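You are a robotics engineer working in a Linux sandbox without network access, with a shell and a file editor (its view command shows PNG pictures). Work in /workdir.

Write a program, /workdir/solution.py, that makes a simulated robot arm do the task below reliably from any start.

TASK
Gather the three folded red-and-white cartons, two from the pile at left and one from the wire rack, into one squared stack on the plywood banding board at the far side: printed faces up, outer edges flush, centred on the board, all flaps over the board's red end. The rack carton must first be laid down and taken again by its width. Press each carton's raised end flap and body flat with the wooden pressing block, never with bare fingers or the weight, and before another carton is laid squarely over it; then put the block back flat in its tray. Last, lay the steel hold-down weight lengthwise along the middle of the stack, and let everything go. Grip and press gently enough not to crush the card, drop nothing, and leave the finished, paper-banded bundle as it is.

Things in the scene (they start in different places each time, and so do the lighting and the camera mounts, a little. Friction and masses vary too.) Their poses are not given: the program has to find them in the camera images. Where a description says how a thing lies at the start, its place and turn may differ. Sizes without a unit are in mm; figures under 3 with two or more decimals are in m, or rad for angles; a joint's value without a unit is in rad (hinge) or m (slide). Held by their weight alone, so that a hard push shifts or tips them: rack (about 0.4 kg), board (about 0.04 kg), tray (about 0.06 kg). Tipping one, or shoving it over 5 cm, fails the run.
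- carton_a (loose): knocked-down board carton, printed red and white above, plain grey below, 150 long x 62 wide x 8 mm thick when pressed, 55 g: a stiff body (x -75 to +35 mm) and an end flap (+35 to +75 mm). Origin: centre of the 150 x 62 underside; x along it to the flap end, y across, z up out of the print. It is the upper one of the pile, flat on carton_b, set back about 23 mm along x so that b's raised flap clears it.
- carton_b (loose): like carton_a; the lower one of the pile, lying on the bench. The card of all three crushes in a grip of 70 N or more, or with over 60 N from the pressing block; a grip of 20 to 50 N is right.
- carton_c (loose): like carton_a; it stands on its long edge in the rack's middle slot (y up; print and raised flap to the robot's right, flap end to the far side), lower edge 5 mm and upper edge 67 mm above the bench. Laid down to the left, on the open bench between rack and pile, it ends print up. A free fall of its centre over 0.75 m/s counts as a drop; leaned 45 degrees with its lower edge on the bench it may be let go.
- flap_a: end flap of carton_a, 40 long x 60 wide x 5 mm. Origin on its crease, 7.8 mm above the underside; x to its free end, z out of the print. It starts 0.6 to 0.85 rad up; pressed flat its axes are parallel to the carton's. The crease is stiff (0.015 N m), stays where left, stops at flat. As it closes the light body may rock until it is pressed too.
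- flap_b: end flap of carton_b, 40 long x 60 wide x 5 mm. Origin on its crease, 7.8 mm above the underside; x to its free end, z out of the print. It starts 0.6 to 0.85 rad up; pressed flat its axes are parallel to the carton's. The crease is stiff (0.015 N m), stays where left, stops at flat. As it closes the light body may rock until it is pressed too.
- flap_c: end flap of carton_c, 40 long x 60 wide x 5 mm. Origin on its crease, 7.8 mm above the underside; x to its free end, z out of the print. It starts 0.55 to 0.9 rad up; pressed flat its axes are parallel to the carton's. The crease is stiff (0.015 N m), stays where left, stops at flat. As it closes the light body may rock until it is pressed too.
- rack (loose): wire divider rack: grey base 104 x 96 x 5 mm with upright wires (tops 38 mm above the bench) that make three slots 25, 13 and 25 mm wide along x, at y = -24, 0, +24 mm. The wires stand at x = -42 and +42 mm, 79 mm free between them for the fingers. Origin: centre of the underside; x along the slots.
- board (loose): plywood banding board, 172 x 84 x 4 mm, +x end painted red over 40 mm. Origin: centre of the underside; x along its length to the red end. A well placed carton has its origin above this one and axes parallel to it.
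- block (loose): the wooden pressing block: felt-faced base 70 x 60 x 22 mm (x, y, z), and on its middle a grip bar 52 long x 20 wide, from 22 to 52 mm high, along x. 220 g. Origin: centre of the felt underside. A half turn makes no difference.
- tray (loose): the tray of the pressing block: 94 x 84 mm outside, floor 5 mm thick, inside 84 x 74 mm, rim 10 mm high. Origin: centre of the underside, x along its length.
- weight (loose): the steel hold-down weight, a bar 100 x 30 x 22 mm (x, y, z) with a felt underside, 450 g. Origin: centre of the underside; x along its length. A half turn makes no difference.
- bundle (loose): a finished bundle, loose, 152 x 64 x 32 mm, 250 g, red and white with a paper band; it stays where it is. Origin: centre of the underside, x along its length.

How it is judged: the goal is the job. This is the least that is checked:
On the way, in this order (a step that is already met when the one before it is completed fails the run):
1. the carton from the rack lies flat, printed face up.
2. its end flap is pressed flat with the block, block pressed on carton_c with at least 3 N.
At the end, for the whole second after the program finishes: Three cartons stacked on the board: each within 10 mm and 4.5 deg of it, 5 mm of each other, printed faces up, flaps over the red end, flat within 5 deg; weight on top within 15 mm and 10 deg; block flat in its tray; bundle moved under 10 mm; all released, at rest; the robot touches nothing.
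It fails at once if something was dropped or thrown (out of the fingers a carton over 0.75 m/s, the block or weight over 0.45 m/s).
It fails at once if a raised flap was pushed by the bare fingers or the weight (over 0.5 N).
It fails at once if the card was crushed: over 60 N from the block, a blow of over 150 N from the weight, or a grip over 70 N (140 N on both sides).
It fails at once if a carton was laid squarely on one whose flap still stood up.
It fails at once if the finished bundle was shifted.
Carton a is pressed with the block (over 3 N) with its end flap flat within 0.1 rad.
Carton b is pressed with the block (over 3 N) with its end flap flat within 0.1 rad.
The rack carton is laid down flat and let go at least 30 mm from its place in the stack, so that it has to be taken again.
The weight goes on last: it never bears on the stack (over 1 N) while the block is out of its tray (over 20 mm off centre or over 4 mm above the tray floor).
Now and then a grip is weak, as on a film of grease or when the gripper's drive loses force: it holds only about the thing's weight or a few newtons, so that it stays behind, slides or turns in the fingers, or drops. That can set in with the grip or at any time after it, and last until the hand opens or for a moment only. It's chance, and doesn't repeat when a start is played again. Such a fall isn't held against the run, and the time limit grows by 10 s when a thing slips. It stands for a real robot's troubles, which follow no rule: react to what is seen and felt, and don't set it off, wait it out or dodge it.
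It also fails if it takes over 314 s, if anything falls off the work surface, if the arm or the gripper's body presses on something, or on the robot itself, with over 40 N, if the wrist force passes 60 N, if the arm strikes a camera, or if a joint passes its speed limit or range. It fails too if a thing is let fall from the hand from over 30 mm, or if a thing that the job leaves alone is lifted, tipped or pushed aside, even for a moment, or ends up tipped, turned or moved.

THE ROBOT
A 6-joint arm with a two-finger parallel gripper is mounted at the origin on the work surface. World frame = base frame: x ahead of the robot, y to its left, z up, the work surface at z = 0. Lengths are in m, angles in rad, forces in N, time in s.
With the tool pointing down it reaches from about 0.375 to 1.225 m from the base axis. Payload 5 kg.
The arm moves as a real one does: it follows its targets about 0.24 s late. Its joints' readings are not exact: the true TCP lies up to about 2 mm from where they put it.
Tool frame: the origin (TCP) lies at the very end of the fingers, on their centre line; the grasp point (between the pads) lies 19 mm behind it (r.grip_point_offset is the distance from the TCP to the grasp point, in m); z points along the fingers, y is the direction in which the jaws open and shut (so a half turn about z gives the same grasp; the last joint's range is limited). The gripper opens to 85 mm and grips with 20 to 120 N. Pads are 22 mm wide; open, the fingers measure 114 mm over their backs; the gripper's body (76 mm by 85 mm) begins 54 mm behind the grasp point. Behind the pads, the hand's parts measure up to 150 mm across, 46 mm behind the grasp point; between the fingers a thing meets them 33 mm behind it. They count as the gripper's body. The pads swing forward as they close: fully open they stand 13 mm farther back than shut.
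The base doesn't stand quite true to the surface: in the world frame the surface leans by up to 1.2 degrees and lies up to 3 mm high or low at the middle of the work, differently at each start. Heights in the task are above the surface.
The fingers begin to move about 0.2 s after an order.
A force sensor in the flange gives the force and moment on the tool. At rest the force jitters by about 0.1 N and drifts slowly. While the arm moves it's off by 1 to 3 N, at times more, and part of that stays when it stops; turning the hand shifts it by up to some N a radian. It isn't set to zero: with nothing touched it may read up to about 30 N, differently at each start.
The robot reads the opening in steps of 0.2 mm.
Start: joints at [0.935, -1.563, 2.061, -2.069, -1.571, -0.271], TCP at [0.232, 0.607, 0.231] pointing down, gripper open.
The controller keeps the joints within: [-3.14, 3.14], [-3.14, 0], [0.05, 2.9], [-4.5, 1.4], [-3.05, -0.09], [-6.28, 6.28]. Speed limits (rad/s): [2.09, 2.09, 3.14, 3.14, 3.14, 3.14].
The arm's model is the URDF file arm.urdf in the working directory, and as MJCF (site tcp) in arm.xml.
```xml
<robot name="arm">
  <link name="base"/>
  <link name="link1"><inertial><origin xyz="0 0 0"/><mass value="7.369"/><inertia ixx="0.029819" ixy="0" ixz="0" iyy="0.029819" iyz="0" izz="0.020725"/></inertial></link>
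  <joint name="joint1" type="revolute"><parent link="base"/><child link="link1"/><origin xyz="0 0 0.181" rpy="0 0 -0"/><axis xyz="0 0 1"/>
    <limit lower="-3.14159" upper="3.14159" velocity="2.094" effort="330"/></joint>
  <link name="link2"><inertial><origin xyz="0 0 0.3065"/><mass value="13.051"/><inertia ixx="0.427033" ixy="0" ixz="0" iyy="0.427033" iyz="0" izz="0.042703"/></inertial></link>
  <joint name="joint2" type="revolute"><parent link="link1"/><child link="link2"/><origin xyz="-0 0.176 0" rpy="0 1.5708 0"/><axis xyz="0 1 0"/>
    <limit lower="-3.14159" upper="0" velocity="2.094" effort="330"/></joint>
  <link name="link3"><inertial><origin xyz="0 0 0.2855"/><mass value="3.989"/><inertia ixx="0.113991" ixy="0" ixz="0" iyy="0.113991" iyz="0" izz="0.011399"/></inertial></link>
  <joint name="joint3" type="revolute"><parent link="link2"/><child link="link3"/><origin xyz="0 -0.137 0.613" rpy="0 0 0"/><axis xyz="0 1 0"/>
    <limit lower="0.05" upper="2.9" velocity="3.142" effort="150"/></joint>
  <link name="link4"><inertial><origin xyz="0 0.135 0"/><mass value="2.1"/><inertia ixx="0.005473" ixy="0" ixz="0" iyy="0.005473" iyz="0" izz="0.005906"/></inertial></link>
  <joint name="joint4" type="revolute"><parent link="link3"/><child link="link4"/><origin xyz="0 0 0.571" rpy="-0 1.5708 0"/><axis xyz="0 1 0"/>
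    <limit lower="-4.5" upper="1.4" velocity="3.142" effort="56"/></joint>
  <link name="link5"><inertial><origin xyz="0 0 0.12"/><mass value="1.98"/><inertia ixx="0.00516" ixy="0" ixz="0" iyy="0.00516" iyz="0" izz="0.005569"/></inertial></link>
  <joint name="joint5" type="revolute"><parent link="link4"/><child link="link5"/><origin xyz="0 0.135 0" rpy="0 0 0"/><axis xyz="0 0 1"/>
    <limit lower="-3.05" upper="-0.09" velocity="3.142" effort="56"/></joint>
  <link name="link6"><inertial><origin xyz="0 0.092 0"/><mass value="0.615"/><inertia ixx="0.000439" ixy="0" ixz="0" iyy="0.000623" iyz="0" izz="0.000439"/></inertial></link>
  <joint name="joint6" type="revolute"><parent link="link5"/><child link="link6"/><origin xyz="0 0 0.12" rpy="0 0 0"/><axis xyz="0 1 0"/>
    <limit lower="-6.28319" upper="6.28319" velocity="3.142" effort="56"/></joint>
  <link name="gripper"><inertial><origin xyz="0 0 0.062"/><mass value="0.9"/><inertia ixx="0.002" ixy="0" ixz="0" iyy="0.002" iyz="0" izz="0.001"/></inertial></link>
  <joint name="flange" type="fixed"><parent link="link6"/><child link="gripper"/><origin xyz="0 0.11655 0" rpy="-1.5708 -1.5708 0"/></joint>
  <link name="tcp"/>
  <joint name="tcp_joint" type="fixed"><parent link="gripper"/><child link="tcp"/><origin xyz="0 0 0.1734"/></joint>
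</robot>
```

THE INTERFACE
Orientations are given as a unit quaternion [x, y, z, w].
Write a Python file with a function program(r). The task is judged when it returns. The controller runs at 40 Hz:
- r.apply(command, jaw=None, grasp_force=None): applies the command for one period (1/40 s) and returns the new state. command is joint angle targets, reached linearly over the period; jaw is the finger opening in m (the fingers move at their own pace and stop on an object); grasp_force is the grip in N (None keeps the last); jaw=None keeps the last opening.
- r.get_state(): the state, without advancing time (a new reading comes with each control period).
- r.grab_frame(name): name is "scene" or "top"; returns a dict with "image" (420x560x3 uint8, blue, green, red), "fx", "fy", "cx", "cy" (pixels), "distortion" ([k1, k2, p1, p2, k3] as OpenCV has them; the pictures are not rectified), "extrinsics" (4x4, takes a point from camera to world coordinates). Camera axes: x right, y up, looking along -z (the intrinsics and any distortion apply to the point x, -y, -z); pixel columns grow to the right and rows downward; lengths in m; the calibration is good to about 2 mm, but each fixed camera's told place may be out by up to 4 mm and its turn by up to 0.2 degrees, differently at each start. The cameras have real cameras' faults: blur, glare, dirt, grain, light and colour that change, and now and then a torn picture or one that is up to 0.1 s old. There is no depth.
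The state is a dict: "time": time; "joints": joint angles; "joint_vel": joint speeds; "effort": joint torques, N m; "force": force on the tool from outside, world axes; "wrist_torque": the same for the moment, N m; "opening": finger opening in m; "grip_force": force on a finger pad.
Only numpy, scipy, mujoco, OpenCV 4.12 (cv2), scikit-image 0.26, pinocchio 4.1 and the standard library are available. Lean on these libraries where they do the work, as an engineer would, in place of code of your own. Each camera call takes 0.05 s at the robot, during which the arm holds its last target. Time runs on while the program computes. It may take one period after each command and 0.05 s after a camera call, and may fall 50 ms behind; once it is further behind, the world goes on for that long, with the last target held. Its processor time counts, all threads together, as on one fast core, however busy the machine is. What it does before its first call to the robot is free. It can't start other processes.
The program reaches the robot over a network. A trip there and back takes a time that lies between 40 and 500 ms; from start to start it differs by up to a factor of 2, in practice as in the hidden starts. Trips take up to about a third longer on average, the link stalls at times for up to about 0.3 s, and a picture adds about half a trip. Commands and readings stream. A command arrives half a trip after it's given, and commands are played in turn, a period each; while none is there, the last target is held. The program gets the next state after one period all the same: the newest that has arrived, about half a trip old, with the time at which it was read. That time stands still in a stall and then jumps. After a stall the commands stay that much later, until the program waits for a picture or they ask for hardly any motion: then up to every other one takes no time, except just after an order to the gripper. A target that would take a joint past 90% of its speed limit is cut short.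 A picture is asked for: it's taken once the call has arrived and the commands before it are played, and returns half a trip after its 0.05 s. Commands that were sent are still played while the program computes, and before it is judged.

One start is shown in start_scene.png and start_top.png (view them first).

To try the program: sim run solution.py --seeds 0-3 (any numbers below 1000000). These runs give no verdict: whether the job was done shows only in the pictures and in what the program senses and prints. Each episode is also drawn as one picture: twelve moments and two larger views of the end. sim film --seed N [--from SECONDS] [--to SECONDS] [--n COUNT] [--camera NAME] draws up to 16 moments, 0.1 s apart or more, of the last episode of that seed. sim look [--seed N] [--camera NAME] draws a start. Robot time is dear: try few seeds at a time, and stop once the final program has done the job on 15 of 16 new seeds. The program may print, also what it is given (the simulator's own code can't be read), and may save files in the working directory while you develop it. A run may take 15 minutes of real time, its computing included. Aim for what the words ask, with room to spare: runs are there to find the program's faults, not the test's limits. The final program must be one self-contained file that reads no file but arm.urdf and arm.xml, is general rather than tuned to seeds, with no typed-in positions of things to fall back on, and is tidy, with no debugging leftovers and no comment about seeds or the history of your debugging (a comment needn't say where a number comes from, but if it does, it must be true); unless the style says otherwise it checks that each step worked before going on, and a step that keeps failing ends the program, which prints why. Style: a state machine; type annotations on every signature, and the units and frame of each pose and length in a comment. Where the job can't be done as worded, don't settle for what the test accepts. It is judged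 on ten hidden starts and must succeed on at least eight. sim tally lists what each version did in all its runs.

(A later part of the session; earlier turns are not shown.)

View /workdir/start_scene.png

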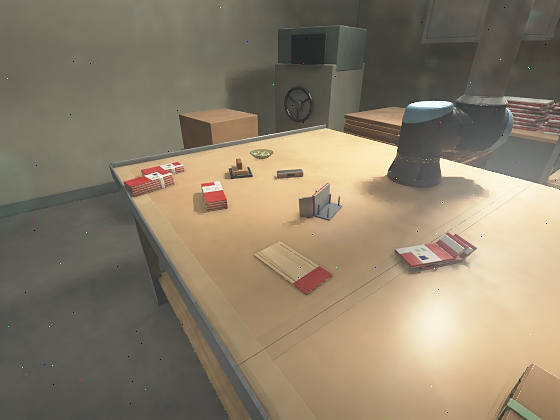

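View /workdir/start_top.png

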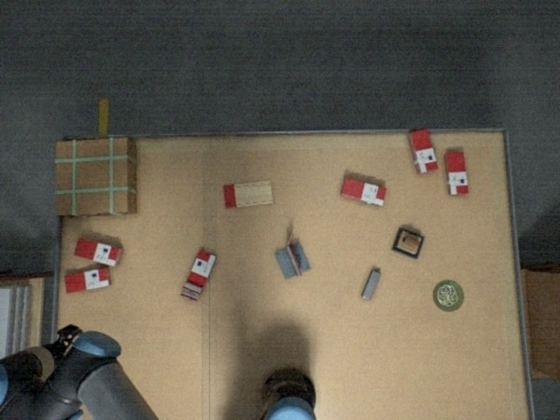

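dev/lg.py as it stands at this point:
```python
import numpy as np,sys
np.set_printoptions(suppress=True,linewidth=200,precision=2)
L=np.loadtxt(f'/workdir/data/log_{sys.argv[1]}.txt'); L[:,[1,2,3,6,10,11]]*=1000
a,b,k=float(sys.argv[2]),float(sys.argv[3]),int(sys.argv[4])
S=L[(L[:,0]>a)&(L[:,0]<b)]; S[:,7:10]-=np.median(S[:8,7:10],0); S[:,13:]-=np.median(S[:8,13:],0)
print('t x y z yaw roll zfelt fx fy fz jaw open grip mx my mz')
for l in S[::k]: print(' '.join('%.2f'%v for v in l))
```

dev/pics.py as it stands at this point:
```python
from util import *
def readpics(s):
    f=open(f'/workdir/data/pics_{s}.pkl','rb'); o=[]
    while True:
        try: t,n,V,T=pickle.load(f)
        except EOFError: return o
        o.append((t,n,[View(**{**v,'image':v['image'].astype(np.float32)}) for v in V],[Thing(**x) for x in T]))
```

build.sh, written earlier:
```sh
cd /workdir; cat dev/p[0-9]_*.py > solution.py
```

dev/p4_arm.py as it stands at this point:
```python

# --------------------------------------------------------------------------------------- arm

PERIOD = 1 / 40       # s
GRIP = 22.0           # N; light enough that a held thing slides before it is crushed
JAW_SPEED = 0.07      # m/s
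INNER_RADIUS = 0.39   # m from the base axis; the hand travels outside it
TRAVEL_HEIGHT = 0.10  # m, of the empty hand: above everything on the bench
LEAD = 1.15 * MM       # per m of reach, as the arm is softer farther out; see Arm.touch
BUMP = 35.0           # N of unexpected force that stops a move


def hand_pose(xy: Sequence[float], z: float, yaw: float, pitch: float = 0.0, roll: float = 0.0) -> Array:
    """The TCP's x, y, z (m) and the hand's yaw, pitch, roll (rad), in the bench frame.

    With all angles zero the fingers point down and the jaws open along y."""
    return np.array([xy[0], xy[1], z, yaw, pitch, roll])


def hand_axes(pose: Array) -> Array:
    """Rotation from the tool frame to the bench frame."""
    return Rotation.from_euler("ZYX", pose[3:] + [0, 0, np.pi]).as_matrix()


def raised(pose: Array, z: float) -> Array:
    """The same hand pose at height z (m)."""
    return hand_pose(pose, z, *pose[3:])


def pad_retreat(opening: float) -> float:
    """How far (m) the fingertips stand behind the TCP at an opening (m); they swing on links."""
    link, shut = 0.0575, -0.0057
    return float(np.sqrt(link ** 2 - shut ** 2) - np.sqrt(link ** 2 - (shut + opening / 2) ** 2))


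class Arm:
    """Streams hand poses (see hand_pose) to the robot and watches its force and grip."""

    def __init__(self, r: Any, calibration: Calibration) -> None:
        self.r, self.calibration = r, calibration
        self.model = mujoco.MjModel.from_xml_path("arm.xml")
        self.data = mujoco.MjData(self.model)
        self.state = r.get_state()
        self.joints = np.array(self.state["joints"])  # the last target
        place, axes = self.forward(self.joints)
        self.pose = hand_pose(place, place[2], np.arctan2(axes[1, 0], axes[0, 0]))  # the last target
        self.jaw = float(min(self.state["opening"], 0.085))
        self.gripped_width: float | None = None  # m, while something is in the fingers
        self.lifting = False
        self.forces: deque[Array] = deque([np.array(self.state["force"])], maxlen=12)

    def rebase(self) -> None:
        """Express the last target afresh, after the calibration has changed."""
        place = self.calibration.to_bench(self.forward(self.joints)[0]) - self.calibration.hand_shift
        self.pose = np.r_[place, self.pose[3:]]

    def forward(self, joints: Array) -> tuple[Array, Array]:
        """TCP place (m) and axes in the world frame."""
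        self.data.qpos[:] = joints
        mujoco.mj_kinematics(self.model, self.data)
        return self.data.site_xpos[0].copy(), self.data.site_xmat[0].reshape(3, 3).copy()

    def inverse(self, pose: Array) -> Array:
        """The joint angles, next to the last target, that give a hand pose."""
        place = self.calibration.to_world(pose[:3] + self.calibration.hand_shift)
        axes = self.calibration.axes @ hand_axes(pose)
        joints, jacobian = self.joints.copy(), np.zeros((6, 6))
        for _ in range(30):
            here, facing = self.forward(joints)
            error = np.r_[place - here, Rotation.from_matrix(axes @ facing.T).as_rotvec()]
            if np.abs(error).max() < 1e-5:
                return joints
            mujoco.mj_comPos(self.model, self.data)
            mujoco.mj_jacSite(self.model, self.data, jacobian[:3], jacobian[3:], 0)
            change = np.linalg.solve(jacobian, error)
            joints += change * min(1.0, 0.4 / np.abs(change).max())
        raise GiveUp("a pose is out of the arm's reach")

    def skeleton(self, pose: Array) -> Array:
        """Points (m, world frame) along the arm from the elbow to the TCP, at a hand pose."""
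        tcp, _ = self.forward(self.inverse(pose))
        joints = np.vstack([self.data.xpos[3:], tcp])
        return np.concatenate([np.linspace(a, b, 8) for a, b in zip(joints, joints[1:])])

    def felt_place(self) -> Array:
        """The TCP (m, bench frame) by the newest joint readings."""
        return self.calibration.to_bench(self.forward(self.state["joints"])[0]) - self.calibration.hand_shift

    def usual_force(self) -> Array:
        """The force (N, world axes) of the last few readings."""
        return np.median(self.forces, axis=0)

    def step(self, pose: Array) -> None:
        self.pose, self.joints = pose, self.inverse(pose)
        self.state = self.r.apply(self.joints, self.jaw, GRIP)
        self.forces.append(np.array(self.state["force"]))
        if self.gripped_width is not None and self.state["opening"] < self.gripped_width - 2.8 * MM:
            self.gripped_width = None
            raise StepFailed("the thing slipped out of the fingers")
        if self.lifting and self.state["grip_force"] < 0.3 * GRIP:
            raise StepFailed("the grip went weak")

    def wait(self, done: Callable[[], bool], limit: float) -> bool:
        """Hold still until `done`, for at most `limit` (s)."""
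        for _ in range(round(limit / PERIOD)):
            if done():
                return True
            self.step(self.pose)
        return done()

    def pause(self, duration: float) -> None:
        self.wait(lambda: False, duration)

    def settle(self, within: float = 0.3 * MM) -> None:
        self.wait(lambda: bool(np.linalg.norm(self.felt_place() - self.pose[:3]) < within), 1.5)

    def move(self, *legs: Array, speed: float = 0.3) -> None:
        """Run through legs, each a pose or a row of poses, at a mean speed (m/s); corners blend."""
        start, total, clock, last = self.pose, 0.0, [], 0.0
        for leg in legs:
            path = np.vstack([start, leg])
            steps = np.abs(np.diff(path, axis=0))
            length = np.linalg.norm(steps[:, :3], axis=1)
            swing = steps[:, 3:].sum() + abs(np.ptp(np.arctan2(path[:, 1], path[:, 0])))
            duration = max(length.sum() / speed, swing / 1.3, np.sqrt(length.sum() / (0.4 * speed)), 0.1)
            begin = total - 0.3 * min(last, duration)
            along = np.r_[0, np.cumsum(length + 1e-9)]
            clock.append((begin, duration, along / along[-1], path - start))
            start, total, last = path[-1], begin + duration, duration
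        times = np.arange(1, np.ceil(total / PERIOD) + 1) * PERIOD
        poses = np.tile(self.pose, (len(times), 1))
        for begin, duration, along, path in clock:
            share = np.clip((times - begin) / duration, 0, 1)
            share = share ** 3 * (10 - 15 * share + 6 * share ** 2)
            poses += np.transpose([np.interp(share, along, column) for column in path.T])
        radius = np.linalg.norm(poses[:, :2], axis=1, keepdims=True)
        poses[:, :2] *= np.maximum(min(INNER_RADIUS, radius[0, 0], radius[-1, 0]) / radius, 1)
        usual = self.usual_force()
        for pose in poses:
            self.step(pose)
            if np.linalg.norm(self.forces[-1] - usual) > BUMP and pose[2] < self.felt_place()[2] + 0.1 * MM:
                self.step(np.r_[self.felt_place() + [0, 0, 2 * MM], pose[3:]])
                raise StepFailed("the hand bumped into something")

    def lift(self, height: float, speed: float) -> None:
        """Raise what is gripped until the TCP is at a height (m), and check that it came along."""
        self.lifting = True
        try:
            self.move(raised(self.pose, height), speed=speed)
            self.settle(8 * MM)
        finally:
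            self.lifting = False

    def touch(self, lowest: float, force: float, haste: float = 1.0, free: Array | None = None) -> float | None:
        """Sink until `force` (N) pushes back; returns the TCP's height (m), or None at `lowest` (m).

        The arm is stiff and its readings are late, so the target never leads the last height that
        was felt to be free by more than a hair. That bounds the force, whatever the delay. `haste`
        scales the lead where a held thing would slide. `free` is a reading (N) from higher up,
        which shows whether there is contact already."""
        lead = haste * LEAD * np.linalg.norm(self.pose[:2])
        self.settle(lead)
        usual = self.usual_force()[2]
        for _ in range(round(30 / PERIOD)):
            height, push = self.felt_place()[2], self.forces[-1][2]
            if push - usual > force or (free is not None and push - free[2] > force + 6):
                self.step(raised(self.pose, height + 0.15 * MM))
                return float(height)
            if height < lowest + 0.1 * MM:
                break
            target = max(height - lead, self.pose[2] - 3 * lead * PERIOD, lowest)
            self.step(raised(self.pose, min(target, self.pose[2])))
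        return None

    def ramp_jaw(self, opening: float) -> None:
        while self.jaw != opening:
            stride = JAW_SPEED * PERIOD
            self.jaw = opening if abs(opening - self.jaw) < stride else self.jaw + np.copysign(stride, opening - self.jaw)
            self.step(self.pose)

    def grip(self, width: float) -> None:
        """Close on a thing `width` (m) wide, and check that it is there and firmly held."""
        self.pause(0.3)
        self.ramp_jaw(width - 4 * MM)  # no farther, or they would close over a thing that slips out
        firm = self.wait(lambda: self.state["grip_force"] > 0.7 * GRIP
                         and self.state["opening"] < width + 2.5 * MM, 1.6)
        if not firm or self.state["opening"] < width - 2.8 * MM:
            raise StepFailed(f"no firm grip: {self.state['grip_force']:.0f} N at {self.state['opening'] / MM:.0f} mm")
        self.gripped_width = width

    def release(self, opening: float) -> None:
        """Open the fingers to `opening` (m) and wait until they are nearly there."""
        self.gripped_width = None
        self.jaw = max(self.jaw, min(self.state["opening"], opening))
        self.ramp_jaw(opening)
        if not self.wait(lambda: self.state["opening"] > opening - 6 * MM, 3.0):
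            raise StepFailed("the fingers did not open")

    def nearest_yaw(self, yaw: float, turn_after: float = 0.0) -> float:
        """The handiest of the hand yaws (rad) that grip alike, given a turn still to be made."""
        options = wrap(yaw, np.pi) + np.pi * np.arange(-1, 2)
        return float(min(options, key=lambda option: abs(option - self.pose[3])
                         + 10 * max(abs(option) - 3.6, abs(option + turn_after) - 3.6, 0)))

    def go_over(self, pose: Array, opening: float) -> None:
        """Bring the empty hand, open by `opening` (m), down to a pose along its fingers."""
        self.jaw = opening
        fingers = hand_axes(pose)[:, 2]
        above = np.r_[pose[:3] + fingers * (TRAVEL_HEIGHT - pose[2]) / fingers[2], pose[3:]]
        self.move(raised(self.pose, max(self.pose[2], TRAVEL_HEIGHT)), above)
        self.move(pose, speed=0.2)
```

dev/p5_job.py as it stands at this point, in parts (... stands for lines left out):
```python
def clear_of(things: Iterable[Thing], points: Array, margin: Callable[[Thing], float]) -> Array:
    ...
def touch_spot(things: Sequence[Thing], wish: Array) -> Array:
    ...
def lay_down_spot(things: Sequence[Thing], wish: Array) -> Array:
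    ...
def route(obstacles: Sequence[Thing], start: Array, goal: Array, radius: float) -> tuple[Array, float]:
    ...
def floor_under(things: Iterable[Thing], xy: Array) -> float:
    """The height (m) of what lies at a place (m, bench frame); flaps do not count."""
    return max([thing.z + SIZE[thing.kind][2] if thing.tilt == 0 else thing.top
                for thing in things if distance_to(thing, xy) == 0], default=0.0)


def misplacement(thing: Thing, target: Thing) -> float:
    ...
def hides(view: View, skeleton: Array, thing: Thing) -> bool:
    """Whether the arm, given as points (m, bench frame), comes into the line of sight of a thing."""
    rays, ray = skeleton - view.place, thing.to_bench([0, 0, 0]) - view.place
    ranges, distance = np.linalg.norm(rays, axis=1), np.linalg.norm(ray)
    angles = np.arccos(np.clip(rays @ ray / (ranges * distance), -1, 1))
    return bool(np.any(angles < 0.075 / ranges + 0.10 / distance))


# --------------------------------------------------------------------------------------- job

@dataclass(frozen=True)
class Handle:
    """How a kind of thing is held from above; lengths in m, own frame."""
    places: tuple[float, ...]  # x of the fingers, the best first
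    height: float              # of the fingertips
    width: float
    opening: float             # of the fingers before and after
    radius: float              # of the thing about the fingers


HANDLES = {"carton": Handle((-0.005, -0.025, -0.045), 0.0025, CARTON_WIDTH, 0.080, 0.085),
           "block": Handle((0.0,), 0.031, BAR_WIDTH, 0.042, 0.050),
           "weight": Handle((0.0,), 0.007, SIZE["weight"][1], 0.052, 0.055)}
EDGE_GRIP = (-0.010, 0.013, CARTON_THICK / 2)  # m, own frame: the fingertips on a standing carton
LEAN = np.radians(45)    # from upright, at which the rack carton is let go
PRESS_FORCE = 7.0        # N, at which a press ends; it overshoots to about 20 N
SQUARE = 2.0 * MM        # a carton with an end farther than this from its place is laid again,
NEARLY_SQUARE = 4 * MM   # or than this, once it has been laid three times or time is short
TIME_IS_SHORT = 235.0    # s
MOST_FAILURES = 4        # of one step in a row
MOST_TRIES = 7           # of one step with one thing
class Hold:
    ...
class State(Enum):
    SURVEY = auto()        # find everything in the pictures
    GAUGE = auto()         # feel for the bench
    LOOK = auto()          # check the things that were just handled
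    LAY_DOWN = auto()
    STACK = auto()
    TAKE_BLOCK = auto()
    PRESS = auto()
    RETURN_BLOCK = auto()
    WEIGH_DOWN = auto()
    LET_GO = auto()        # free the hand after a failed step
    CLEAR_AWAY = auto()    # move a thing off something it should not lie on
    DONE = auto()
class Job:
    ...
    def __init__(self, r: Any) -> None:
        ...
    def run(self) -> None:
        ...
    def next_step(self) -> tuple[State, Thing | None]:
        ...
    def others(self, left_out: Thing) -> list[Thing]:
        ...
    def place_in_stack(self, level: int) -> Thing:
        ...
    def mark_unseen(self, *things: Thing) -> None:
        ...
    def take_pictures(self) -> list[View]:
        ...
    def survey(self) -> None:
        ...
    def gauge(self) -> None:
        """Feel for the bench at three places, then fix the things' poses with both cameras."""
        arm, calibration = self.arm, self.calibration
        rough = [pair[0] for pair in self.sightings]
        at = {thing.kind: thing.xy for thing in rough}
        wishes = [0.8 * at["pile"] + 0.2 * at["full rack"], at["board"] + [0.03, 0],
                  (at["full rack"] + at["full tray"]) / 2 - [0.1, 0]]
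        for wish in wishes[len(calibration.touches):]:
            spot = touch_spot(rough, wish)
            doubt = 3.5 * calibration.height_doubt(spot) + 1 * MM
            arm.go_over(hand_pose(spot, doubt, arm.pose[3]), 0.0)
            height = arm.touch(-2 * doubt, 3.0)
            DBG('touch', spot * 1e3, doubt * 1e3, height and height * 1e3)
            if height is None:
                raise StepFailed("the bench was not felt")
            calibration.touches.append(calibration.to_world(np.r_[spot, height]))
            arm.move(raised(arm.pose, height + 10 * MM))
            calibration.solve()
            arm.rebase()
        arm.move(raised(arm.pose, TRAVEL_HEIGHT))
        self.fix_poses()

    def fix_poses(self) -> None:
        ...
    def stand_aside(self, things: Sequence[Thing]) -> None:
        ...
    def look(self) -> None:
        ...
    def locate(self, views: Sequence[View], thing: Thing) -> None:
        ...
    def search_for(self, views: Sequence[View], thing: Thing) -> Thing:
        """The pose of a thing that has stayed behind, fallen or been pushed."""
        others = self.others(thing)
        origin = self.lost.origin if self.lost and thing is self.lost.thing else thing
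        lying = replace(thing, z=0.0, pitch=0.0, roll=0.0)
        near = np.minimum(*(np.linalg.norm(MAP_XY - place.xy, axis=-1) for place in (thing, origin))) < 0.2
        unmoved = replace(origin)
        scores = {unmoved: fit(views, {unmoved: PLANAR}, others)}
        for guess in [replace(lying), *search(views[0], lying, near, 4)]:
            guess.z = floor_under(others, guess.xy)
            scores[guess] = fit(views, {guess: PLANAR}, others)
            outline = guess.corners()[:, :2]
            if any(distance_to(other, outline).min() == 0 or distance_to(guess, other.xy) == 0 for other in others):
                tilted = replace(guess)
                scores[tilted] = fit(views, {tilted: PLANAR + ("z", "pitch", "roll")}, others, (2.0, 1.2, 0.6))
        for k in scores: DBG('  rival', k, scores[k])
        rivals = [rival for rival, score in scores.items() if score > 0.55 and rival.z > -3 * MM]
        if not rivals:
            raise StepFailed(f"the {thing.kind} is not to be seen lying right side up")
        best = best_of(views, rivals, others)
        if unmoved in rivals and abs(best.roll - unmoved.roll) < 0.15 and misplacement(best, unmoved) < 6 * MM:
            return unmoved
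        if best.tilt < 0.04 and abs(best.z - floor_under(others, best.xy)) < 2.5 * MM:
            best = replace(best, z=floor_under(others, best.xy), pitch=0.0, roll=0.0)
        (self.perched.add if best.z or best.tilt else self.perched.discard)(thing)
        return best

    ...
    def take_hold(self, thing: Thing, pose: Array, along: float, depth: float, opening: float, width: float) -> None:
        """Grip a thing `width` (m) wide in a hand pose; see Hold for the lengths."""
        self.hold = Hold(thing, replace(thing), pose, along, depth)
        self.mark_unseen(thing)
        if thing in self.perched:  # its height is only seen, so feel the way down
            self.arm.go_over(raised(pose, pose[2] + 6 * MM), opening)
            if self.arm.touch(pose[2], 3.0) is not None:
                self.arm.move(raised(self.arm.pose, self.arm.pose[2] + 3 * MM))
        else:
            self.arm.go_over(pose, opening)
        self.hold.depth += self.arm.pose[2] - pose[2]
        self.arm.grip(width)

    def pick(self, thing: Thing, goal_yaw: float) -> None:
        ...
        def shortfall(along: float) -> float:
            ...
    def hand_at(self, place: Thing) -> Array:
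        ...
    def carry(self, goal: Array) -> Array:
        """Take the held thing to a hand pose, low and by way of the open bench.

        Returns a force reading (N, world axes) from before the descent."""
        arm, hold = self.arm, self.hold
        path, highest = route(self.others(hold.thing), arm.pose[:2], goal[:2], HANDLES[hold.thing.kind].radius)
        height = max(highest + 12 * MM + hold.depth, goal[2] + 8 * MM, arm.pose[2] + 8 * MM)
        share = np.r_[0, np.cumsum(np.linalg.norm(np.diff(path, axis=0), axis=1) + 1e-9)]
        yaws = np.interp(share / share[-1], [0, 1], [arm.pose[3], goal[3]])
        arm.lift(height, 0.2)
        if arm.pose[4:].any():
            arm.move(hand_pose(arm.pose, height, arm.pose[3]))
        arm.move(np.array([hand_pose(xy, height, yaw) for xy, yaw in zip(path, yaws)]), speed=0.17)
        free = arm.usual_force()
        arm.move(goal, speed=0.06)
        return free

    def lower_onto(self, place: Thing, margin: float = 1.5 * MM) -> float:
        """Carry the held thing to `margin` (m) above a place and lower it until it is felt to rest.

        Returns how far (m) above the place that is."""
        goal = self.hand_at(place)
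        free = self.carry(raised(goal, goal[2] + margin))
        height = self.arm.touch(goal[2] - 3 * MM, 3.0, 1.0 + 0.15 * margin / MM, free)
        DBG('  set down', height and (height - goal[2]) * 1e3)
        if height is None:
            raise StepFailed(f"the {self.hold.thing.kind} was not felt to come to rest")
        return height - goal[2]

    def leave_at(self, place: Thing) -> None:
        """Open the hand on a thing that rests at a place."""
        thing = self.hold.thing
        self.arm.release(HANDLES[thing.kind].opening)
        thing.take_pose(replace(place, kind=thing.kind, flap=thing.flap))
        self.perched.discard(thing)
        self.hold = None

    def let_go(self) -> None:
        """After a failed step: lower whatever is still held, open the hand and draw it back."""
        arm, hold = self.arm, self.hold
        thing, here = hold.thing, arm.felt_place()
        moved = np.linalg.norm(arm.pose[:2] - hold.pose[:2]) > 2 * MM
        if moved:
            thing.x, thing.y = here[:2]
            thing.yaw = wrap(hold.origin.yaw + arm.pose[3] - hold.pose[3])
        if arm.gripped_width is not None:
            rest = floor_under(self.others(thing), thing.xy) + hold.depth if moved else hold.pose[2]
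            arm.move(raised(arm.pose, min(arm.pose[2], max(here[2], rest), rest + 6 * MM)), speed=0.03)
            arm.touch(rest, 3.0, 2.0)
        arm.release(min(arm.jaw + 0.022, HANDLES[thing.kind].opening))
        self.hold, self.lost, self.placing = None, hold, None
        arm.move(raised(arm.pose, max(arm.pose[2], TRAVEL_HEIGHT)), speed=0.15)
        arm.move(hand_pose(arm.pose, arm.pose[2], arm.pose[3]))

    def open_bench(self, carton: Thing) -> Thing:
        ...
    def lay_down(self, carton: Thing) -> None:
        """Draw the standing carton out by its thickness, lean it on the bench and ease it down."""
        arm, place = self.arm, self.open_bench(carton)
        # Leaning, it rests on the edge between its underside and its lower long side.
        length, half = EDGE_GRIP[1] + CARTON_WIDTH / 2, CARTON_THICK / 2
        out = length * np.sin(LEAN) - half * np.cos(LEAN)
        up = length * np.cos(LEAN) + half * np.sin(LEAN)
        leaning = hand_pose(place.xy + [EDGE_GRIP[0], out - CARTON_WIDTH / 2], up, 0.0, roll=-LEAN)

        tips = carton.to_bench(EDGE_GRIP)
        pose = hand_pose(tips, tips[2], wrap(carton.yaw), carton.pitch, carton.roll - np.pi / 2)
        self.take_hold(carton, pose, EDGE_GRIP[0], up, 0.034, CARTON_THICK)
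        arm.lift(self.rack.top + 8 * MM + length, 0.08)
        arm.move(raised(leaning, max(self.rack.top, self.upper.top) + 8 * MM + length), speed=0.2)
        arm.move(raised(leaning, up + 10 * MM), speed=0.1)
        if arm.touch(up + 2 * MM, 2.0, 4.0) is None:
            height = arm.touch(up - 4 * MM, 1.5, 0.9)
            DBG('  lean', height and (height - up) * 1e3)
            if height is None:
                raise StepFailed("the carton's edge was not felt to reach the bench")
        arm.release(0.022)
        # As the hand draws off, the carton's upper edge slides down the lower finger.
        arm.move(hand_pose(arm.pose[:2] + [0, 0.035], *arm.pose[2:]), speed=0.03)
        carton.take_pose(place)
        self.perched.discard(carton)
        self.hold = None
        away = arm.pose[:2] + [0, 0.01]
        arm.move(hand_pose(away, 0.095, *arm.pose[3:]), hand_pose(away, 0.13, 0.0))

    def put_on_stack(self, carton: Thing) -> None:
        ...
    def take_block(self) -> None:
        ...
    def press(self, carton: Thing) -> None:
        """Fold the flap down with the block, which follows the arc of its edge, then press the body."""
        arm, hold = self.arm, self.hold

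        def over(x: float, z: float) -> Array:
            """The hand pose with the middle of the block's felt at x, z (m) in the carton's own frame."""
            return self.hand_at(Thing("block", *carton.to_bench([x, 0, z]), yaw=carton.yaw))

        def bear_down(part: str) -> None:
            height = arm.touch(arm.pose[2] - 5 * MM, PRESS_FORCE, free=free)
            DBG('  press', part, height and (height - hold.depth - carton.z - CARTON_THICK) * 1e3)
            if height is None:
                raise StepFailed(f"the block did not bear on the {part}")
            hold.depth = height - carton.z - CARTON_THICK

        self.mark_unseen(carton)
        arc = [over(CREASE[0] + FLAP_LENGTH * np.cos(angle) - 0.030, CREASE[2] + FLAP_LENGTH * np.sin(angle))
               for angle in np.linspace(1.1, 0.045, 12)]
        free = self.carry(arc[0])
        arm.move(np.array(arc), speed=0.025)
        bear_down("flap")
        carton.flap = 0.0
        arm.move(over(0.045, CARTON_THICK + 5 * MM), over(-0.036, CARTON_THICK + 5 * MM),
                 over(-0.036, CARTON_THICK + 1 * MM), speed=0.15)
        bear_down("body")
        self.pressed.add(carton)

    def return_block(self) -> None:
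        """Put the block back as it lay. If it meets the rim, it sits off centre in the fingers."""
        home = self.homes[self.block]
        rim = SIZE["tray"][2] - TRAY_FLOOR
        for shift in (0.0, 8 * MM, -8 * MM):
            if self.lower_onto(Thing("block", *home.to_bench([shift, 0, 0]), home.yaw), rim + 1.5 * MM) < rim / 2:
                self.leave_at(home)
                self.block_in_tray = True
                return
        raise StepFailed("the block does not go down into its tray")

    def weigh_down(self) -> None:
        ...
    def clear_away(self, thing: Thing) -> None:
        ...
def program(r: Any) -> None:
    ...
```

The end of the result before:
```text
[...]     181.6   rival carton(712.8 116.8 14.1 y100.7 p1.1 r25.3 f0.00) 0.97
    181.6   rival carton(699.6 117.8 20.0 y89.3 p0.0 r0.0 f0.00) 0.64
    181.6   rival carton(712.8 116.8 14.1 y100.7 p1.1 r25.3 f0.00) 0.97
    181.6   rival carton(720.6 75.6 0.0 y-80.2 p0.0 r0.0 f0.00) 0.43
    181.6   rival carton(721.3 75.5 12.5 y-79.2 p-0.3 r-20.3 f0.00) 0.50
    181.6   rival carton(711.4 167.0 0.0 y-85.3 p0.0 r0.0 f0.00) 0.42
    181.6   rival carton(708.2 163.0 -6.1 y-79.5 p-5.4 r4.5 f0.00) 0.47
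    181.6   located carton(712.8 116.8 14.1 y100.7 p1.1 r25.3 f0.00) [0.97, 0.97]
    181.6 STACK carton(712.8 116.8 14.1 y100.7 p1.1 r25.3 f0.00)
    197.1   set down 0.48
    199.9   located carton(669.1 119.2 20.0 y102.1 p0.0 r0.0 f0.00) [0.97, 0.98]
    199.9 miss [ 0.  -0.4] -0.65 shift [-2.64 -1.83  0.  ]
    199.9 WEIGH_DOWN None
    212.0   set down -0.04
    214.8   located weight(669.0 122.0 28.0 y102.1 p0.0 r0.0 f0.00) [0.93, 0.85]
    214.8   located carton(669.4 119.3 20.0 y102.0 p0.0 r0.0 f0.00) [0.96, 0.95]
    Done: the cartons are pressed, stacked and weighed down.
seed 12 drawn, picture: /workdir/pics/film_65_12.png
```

```bash
cd /workdir/dev; python lg.py 9 260 262 3; python lg.py 11 127.6 129.2 2; cd ..; sim film --seed 9 --from 42 --to 72 --n 4 --camera scene; cd dev; python - <<'E'
from pics import *
P=readpics(9); Q=readpics(12)
cv2.imwrite('../pics/t.png',np.hstack([np.vstack([crop(p[2][0],p[3],30,6,False),crop(p[2][1],p[3],30,6,False),crop(p[2][1],p[3],30,6)]) for p in (P[1],P[3],Q[1])]))
E
```

View /workdir/pics/t.png

```text
t x y z yaw roll zfelt fx fy fz jaw open grip mx my mz
260.05 701.54 62.15 46.53 1.89 0.00 46.25 0.38 -0.24 0.09 32.00 29.51 22.13 0.02 0.00 -0.00
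260.12 696.86 62.59 46.53 1.89 0.00 46.25 -0.43 -0.01 -0.33 32.00 29.51 22.13 -0.00 0.00 0.00
260.20 693.01 63.01 46.53 1.88 0.00 46.24 0.84 -0.06 0.68 32.00 29.51 22.13 -0.01 0.01 0.00
260.27 689.94 63.39 46.53 1.87 0.00 46.23 0.67 0.41 0.29 32.00 29.51 22.13 -0.01 0.01 0.01
260.35 687.58 63.74 46.53 1.87 0.00 46.22 0.60 -0.53 0.62 26.00 29.51 22.13 -0.02 0.01 0.00
260.43 685.85 64.03 46.53 1.87 0.00 46.21 -0.03 -1.45 0.21 26.00 29.51 22.13 -0.02 0.01 0.01
260.49 684.68 64.25 46.53 1.86 0.00 46.20 0.04 -1.40 0.73 26.00 29.51 22.13 -0.03 0.00 0.01
260.57 683.96 64.40 46.53 1.86 0.00 46.34 0.04 -0.44 5.11 26.00 31.78 0.00 -0.01 -0.03 0.00
260.62 683.60 64.50 46.53 1.86 0.00 46.49 1.35 -0.78 4.30 26.00 32.01 0.11 0.01 -0.05 0.01
260.73 683.47 64.53 46.53 1.86 0.00 46.63 2.28 -0.33 4.28 26.00 32.01 0.82 -0.02 -0.53 0.02
260.80 683.45 64.54 46.53 1.86 0.00 46.66 2.96 -0.15 4.45 26.00 32.01 0.85 -0.03 -0.55 0.02
260.86 683.45 64.54 46.40 1.86 0.00 46.72 5.23 -1.89 14.53 26.00 28.83 23.69 -0.46 -1.47 0.15
260.96 683.45 64.54 45.68 1.86 0.00 46.87 3.67 -1.53 5.97 26.00 28.83 21.70 -0.14 -0.79 0.04
261.02 683.45 64.54 44.22 1.86 0.00 46.87 3.45 -1.10 6.25 26.00 28.83 21.70 -0.16 -0.78 0.04
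261.08 683.45 64.54 42.19 1.86 0.00 46.87 3.82 -1.43 6.70 26.00 28.83 21.70 -0.17 -0.79 0.03
261.17 683.45 64.54 39.97 1.86 0.00 46.87 3.70 -0.80 6.86 26.00 28.83 21.70 -0.17 -0.80 0.04
261.23 683.45 64.54 38.02 1.86 0.00 46.87 3.70 -0.88 7.31 26.00 28.83 21.70 -0.17 -0.80 0.04
261.30 683.45 64.54 36.69 1.86 0.00 46.84 4.33 -1.49 8.30 26.00 28.83 21.81 -0.17 -0.90 0.04
261.38 683.45 64.54 36.10 1.86 0.00 46.68 1.05 -0.87 16.53 26.00 28.83 22.76 -0.03 0.09 0.04
261.46 683.45 64.54 36.03 1.86 0.00 46.33 -8.84 0.79 36.38 26.00 28.83 24.86 0.28 3.07 0.02
t x y z yaw roll zfelt fx fy fz jaw open grip mx my mz
127.62 458.58 257.48 73.99 4.20 0.00 78.26 0.67 -0.22 -0.62 16.00 19.52 21.90 0.01 0.00 0.01
127.67 458.87 258.00 73.65 4.20 0.00 77.33 -0.00 -0.38 -0.01 16.00 19.52 21.90 0.00 0.00 -0.00
127.69 459.23 258.63 73.24 4.20 0.00 76.91 -0.27 0.75 -0.03 16.00 19.52 21.90 -0.00 0.00 -0.01
127.74 459.64 259.35 72.74 4.20 0.00 76.22 -0.17 0.03 0.01 16.00 19.52 21.90 0.00 0.00 0.00
127.82 460.09 260.15 72.09 4.20 0.00 75.52 0.03 0.54 0.35 16.00 19.52 21.90 -0.01 0.00 0.00
127.87 460.59 261.03 71.37 4.20 0.00 75.22 0.23 0.15 0.00 22.00 19.52 21.90 -0.01 0.00 -0.00
127.92 461.14 262.01 70.56 4.20 0.00 75.01 0.02 -0.25 -0.04 22.00 19.52 21.90 -0.01 0.00 0.00
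127.95 461.71 263.00 69.59 4.20 0.00 74.89 0.02 -0.43 0.23 22.00 19.52 21.90 -0.01 0.00 -0.01
128.00 462.31 264.05 68.54 4.20 0.00 74.73 0.10 -0.30 0.15 22.00 19.52 21.90 -0.01 0.01 0.00
128.04 462.91 265.11 67.35 4.20 0.00 74.60 0.00 -0.42 0.05 22.00 19.52 21.90 -0.01 0.01 -0.00
128.09 463.51 266.18 66.07 4.20 0.00 74.42 0.20 -0.96 0.12 22.00 19.52 21.90 -0.01 0.00 -0.00
128.16 464.11 267.23 64.68 4.20 0.00 74.13 0.10 -0.12 0.35 16.00 19.52 21.90 -0.01 -0.00 -0.01
128.17 464.69 268.25 63.20 4.20 0.00 74.08 -0.01 -0.50 0.44 16.00 19.52 21.90 -0.01 0.00 0.01
128.27 465.24 269.22 61.65 4.20 0.00 73.51 -0.02 -0.32 0.18 16.00 19.52 21.90 -0.01 0.01 -0.01
128.28 465.76 270.13 60.03 4.20 0.00 73.39 0.13 -0.00 -0.03 16.00 19.52 21.90 -0.00 0.00 -0.00
128.33 466.23 270.97 58.38 4.20 0.00 72.97 -0.56 -0.19 0.15 16.00 19.52 21.90 -0.01 0.00 -0.00
128.40 466.66 271.72 56.70 4.20 0.00 72.26 0.33 -0.32 0.01 16.00 19.52 21.90 -0.01 0.01 -0.00
128.45 467.04 272.40 55.03 4.20 0.00 71.66 0.04 0.03 1.53 16.00 21.79 0.00 -0.01 0.00 -0.01
128.51 467.37 272.97 53.37 4.20 0.00 70.83 -0.08 -0.17 1.31 16.00 22.02 0.00 -0.01 -0.01 -0.00
128.56 467.66 273.49 51.77 4.20 0.00 69.97 -0.75 0.07 1.65 16.00 22.02 0.00 -0.00 0.00 -0.01
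128.61 467.89 273.88 50.22 4.20 0.00 68.99 -0.13 0.19 1.98 16.00 22.02 0.00 -0.01 0.00 0.00
128.64 468.10 274.25 48.77 4.20 0.00 68.28 0.21 -0.42 1.89 16.00 22.02 0.00 -0.00 0.00 -0.00
128.69 468.24 274.50 47.42 4.20 0.00 67.12 -0.68 -0.56 2.30 16.00 22.02 0.00 -0.00 0.01 0.00
128.76 468.36 274.71 46.18 4.20 0.00 65.42 -0.12 -0.10 1.50 16.00 16.80 0.00 -0.00 -0.00 0.00
128.82 468.36 274.71 46.18 4.20 0.00 63.56 0.36 -0.10 1.54 20.30 16.12 0.00 0.00 -0.00 0.01
128.88 468.36 274.71 46.18 4.20 0.00 62.07 0.12 -0.38 2.52 23.80 15.89 0.00 -0.00 0.00 0.00
picture: /workdir/pics/part_1_9.png
```

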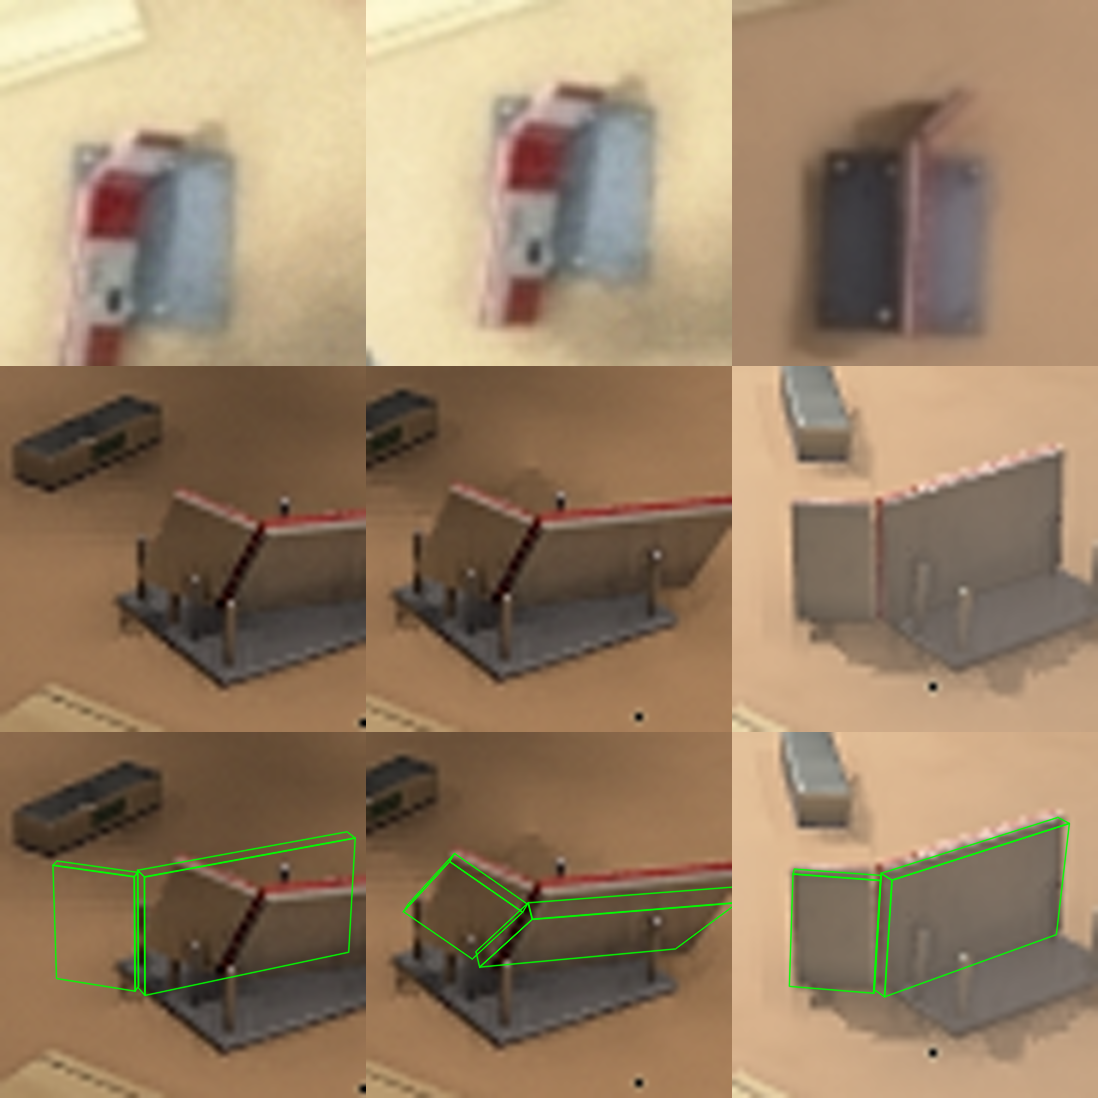

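```bash
cd /workdir/dev; python - <<'E'
def rep(s,a,b):
    assert s.count(a)==1,(s.count(a),a); return s.replace(a,b)
s=open('p4_arm.py').read()
i=s.index('    def touch('); j=s.index('    def ramp_jaw')
s=s[:i]+'''    def touch(self, rest: Array, beyond: float, force: float, bound: float = 42.0,
              free: Array | None = None) -> float | None:
        """Sink towards a hand pose, and up to `beyond` (m) below it, until `force` (N) pushes back.

        Returns the TCP's height (m) at the contact, or None if there was none. The arm is stiff
        and its readings are late, so the target only ever leads the last height that was felt to be
        free by what would press with about `bound` (N), and by less close to the pose. `free` is a
        force reading (N) from higher up, which shows whether there is contact already."""
        give = GIVE * self.pose[:2] @ self.pose[:2]
        lead, gentle = min(bound * give, 2 * MM), min(28 * give, 0.7 * MM)
        start, lowest = self.pose, rest[2] - beyond
        self.settle(lead)
        usual = self.usual_force()[2]
        for _ in range(round(40 / PERIOD)):
            height, push = self.felt_place()[2], self.forces[-1][2]
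            if push - usual > force or (free is not None and push - free[2] > force + 6):
                self.step(raised(self.pose, height + 0.15 * MM))
                return float(height)
            if height < lowest + 0.15 * MM:
                break
            z = min(max(height - lead, rest[2] + 0.2 * MM), height - gentle)
            z = min(max(z, self.pose[2] - 3 * lead * PERIOD, lowest), self.pose[2])
            share = np.clip((start[2] - z) / max(start[2] - rest[2], MM), 0, 1)
            self.step(raised(start + share * (rest - start), z))
        return None

    def halt(self) -> None:
        """Take back what is left of a descent."""
        self.step(raised(self.pose, max(self.pose[2], self.felt_place()[2])))

'''+s[j:]
s=rep(s,"LEAD = 1.15 * MM       # per m of reach, as the arm is softer farther out; see Arm.touch\n","GIVE = 0.087 * MM     # m that the target sinks per N of contact force, at 1 m; goes with reach squared\n")
s=rep(s,"GRIP = 22.0           # N; light enough that a held thing slides before it is crushed","GRIP = 22.0           # N")
s=rep(s,'''            self.gripped_width = None
            raise StepFailed("the thing slipped''','''            self.gripped_width, self.lifting = None, False
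            self.halt()
            raise StepFailed("the thing slipped''')
open('p4_arm.py','w').write(s)

s=open('p5_job.py').read()
s=rep(s,"height = arm.touch(-2 * doubt, 3.0)","height = arm.touch(raised(arm.pose, -2 * doubt), 0.0, 3.0, bound=30.0)")
s=rep(s,'''    return max([thing.z + SIZE[thing.kind][2] if thing.tilt == 0 else thing.top
                for thing in things if distance_to(thing, xy) == 0], default=0.0)
''','''    heights = [0.0]
    for thing in things:
        if distance_to(thing, xy) > 0:
            continue
        if thing.kind == "rack" and abs((xy - thing.xy) @ turn(thing.yaw)[:, 0]) < 0.036:
            heights.append(RACK_FLOOR)  # between the rows of wires
        else:
            heights.append(thing.top if thing.tilt else thing.z + SIZE[thing.kind][2])
    return max(heights)


def side_slot_poses(rack: Thing, carton: Thing) -> list[Thing]:
    """The ways a carton can lean in the rack's two wide slots."""
    return [Thing("carton", *rack.to_bench([x, y, 0.034]), rack.yaw, roll=np.radians(roll), flap=carton.flap)
            for x in (-0.015, 0.002, 0.02) for y, roll in ((0.03, 60), (0.02, 120), (-0.018, 60), (-0.028, 120))]
''')
s=rep(s,'''    radius: float              # of the thing about the fingers
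''','''    radius: float              # of the thing about the fingers
    overlap: float             # of the pads with the thing: as far as it can slide unnoticed
''')
s=rep(s,'''0.0025, CARTON_WIDTH, 0.080, 0.085),
           "block": Handle((0.0,), 0.031, BAR_WIDTH, 0.042, 0.050),
           "weight": Handle((0.0,), 0.007, SIZE["weight"][1], 0.052, 0.055)}
EDGE_GRIP = (-0.010, 0.013, CARTON_THICK / 2)  # m, own frame: the fingertips on a standing carton
''','''0.0025, CARTON_WIDTH, 0.080, 0.085, 0.0055),
           "block": Handle((0.0,), 0.041, BAR_WIDTH, 0.042, 0.050, 0.011),
           "weight": Handle((0.0,), 0.011, SIZE["weight"][1], 0.052, 0.055, 0.011)}
EDGE_OVERLAP = 0.015     # m, of the pads with a standing carton
''')
s=rep(s,'''        for k in scores: DBG('  rival', k, scores[k])
        rivals = [rival for rival, score in scores.items() if score > 0.55 and rival.z > -3 * MM]
''','''        if origin.roll > np.pi / 4:
            for guess in side_slot_poses(self.rack, thing):
                scores[guess] = fit(views, {guess: PLANAR + ("roll",)}, others)
        for k in scores: DBG('  rival', k, scores[k])
        twins = [other for other in others if other.kind == thing.kind]
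        rivals = [rival for rival, score in scores.items() if score > 0.55 and rival.z > -3 * MM and not any(
            misplacement(rival, twin) < 12 * MM and abs(rival.z - twin.z) < 4 * MM for twin in twins)]
''')
s=rep(s,"if self.arm.touch(pose[2], 3.0) is not None:","if self.arm.touch(pose, 0.0, 3.0, bound=35.0) is not None:")
s=rep(s,'''        """Take the held thing to a hand pose, low and by way of the open bench.
''','''        """Take the held thing to a hand pose, low and by way of the open bench.
''')
s=rep(s,"height = max(highest + 12 * MM + hold.depth, goal[2] + 8 * MM, arm.pose[2] + 8 * MM)","height = max(highest + 12 * MM + hold.depth, goal[2] + 3 * MM, arm.pose[2] + 8 * MM)")
i=s.index('    def lower_onto'); j=s.index('    def leave_at')
s=s[:i]+'''    def lower_onto(self, place: Thing) -> float:
        """Carry the held thing over a place and lower it until it is felt to rest.

        The way down is felt for as far as the thing may have slid in the fingers. Returns how far
        (m) above the place it rests."""
        kind, rest = self.hold.thing.kind, self.hand_at(place)
        free = self.carry(raised(rest, rest[2] + HANDLES[kind].overlap + 0.5 * MM))
        height = self.arm.touch(rest, 3 * MM, 3.0, free=free)
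        DBG('  set down', height and (height - rest[2]) * 1e3)
        if height is None:
            raise StepFailed(f"the {kind} was not felt to come to rest")
        return height - rest[2]

'''+s[j:]
s=rep(s,'''            arm.move(raised(arm.pose, min(arm.pose[2], max(here[2], rest), rest + 6 * MM)), speed=0.03)
            arm.touch(rest, 3.0, 2.0)
''','''            arm.move(raised(arm.pose, min(arm.pose[2], max(here[2], rest), rest + EDGE_OVERLAP)), speed=0.03)
            arm.touch(raised(arm.pose, rest), 0.0, 3.0)
''')
s=rep(s,"length, half = EDGE_GRIP[1] + CARTON_WIDTH / 2, CARTON_THICK / 2","length, half = CARTON_WIDTH - EDGE_OVERLAP, CARTON_THICK / 2")
s=rep(s,'''        leaning = hand_pose(place.xy + [EDGE_GRIP[0], out''','''        along = float(np.clip(self.rack.offset_from(carton)[0] + 0.01, -0.04, 0.0))  # between the wires
        leaning = hand_pose(place.xy + [along, out''')
s=rep(s,"carton.to_bench(EDGE_GRIP)","carton.to_bench([along, CARTON_WIDTH / 2 - EDGE_OVERLAP, half])")
s=rep(s,"pose, EDGE_GRIP[0], up,","pose, along, up,")
i=s.index('        arm.move(raised(leaning, up + 10'); j=s.index('        arm.release(0.022)')
s=s[:i]+'''        arm.move(raised(leaning, up + EDGE_OVERLAP * np.cos(LEAN) + 1 * MM), speed=0.1)
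        height = arm.touch(raised(leaning, up + 1 * MM), 6 * MM, 2.0, bound=70.0)  # a leaning card is soft
        DBG('  lean', height and (height - up) * 1e3)
        if height is None:
            raise StepFailed("the carton's edge was not felt to reach the bench")
'''+s[j:]
s=rep(s,'''        def bear_down(part: str) -> None:
            height = arm.touch(arm.pose[2] - 5 * MM, PRESS_FORCE, free=free)
''','''        def bear_down(x: float, part: str) -> None:
            height = arm.touch(over(x, CARTON_THICK), 3 * MM, PRESS_FORCE, free=free)
''')
i=s.index('        arc = [over('); j=s.index('        self.pressed.add(carton)')
s=s[:i]+'''        last_angle = np.arcsin((HANDLES["block"].overlap + 1 * MM) / FLAP_LENGTH)  # the rest is felt
        arc = [over(CREASE[0] + FLAP_LENGTH * np.cos(angle) - 0.030, CREASE[2] + FLAP_LENGTH * np.sin(angle))
               for angle in np.linspace(1.1, last_angle, 10)]
        free = self.carry(arc[0])
        arm.move(np.array(arc), speed=0.03)
        bear_down(0.045, "flap")
        carton.flap = 0.0
        arm.move(over(0.045, CARTON_THICK + 2.5 * MM), over(-0.036, CARTON_THICK + 2.5 * MM), speed=0.12)
        bear_down(-0.036, "body")
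'''+s[j:]
s=rep(s,"home.yaw), rim + 1.5 * MM) < rim / 2:","home.yaw)) < rim / 2:")
open('p5_job.py','w').write(s)
E
sh build.sh; cd /workdir/dev; cat > t6.py <<'E'
from pics import *
for s,k in ((9,1),(9,3),(12,1),(12,2),(10,1)):
    P=readpics(s); J=Job.__new__(Job); J.things=P[0][3]; J.rack=J.things[4]; c=J.things[5]; J.perched=set()
    J.lost=Hold(c,replace(c),None,0,0); t0=time.time()
    b=J.search_for(P[k][2],c); print(s,b.offset_from(J.rack)*1e3,b.z,np.degrees([b.yaw-J.rack.yaw,b.pitch,b.roll]),[fit([v],{b:()},J.others(c),(.6,)) for v in P[k][2]],time.time()-t0)
E
python t6.py
```

```text
9 [-8.67 29.66] 0.034 [-5.22  0.   57.4 ] [0.9026528093803231, 0.6034265069816513] 3.923748016357422
9 [-8.6  29.78] 0.034 [-5.11  0.   57.34] [0.9115216299851296, 0.6579690479215861] 3.777388334274292
12 [19.96  6.43] 0.034 [ 1.29  0.   99.9 ] [0.8502199076168486, 0.8948616276180411] 3.661231279373169
12 [18.7  10.63] 0.036 [ 2.55  0.   90.  ] [0.7607689211569143, 0.8845363688084024] 3.4283103942871094
10 [14.12 83.83] 0.0 [-0.65  0.    0.  ] [0.946277574409849, 0.9701027673583118] 3.2440896034240723
```

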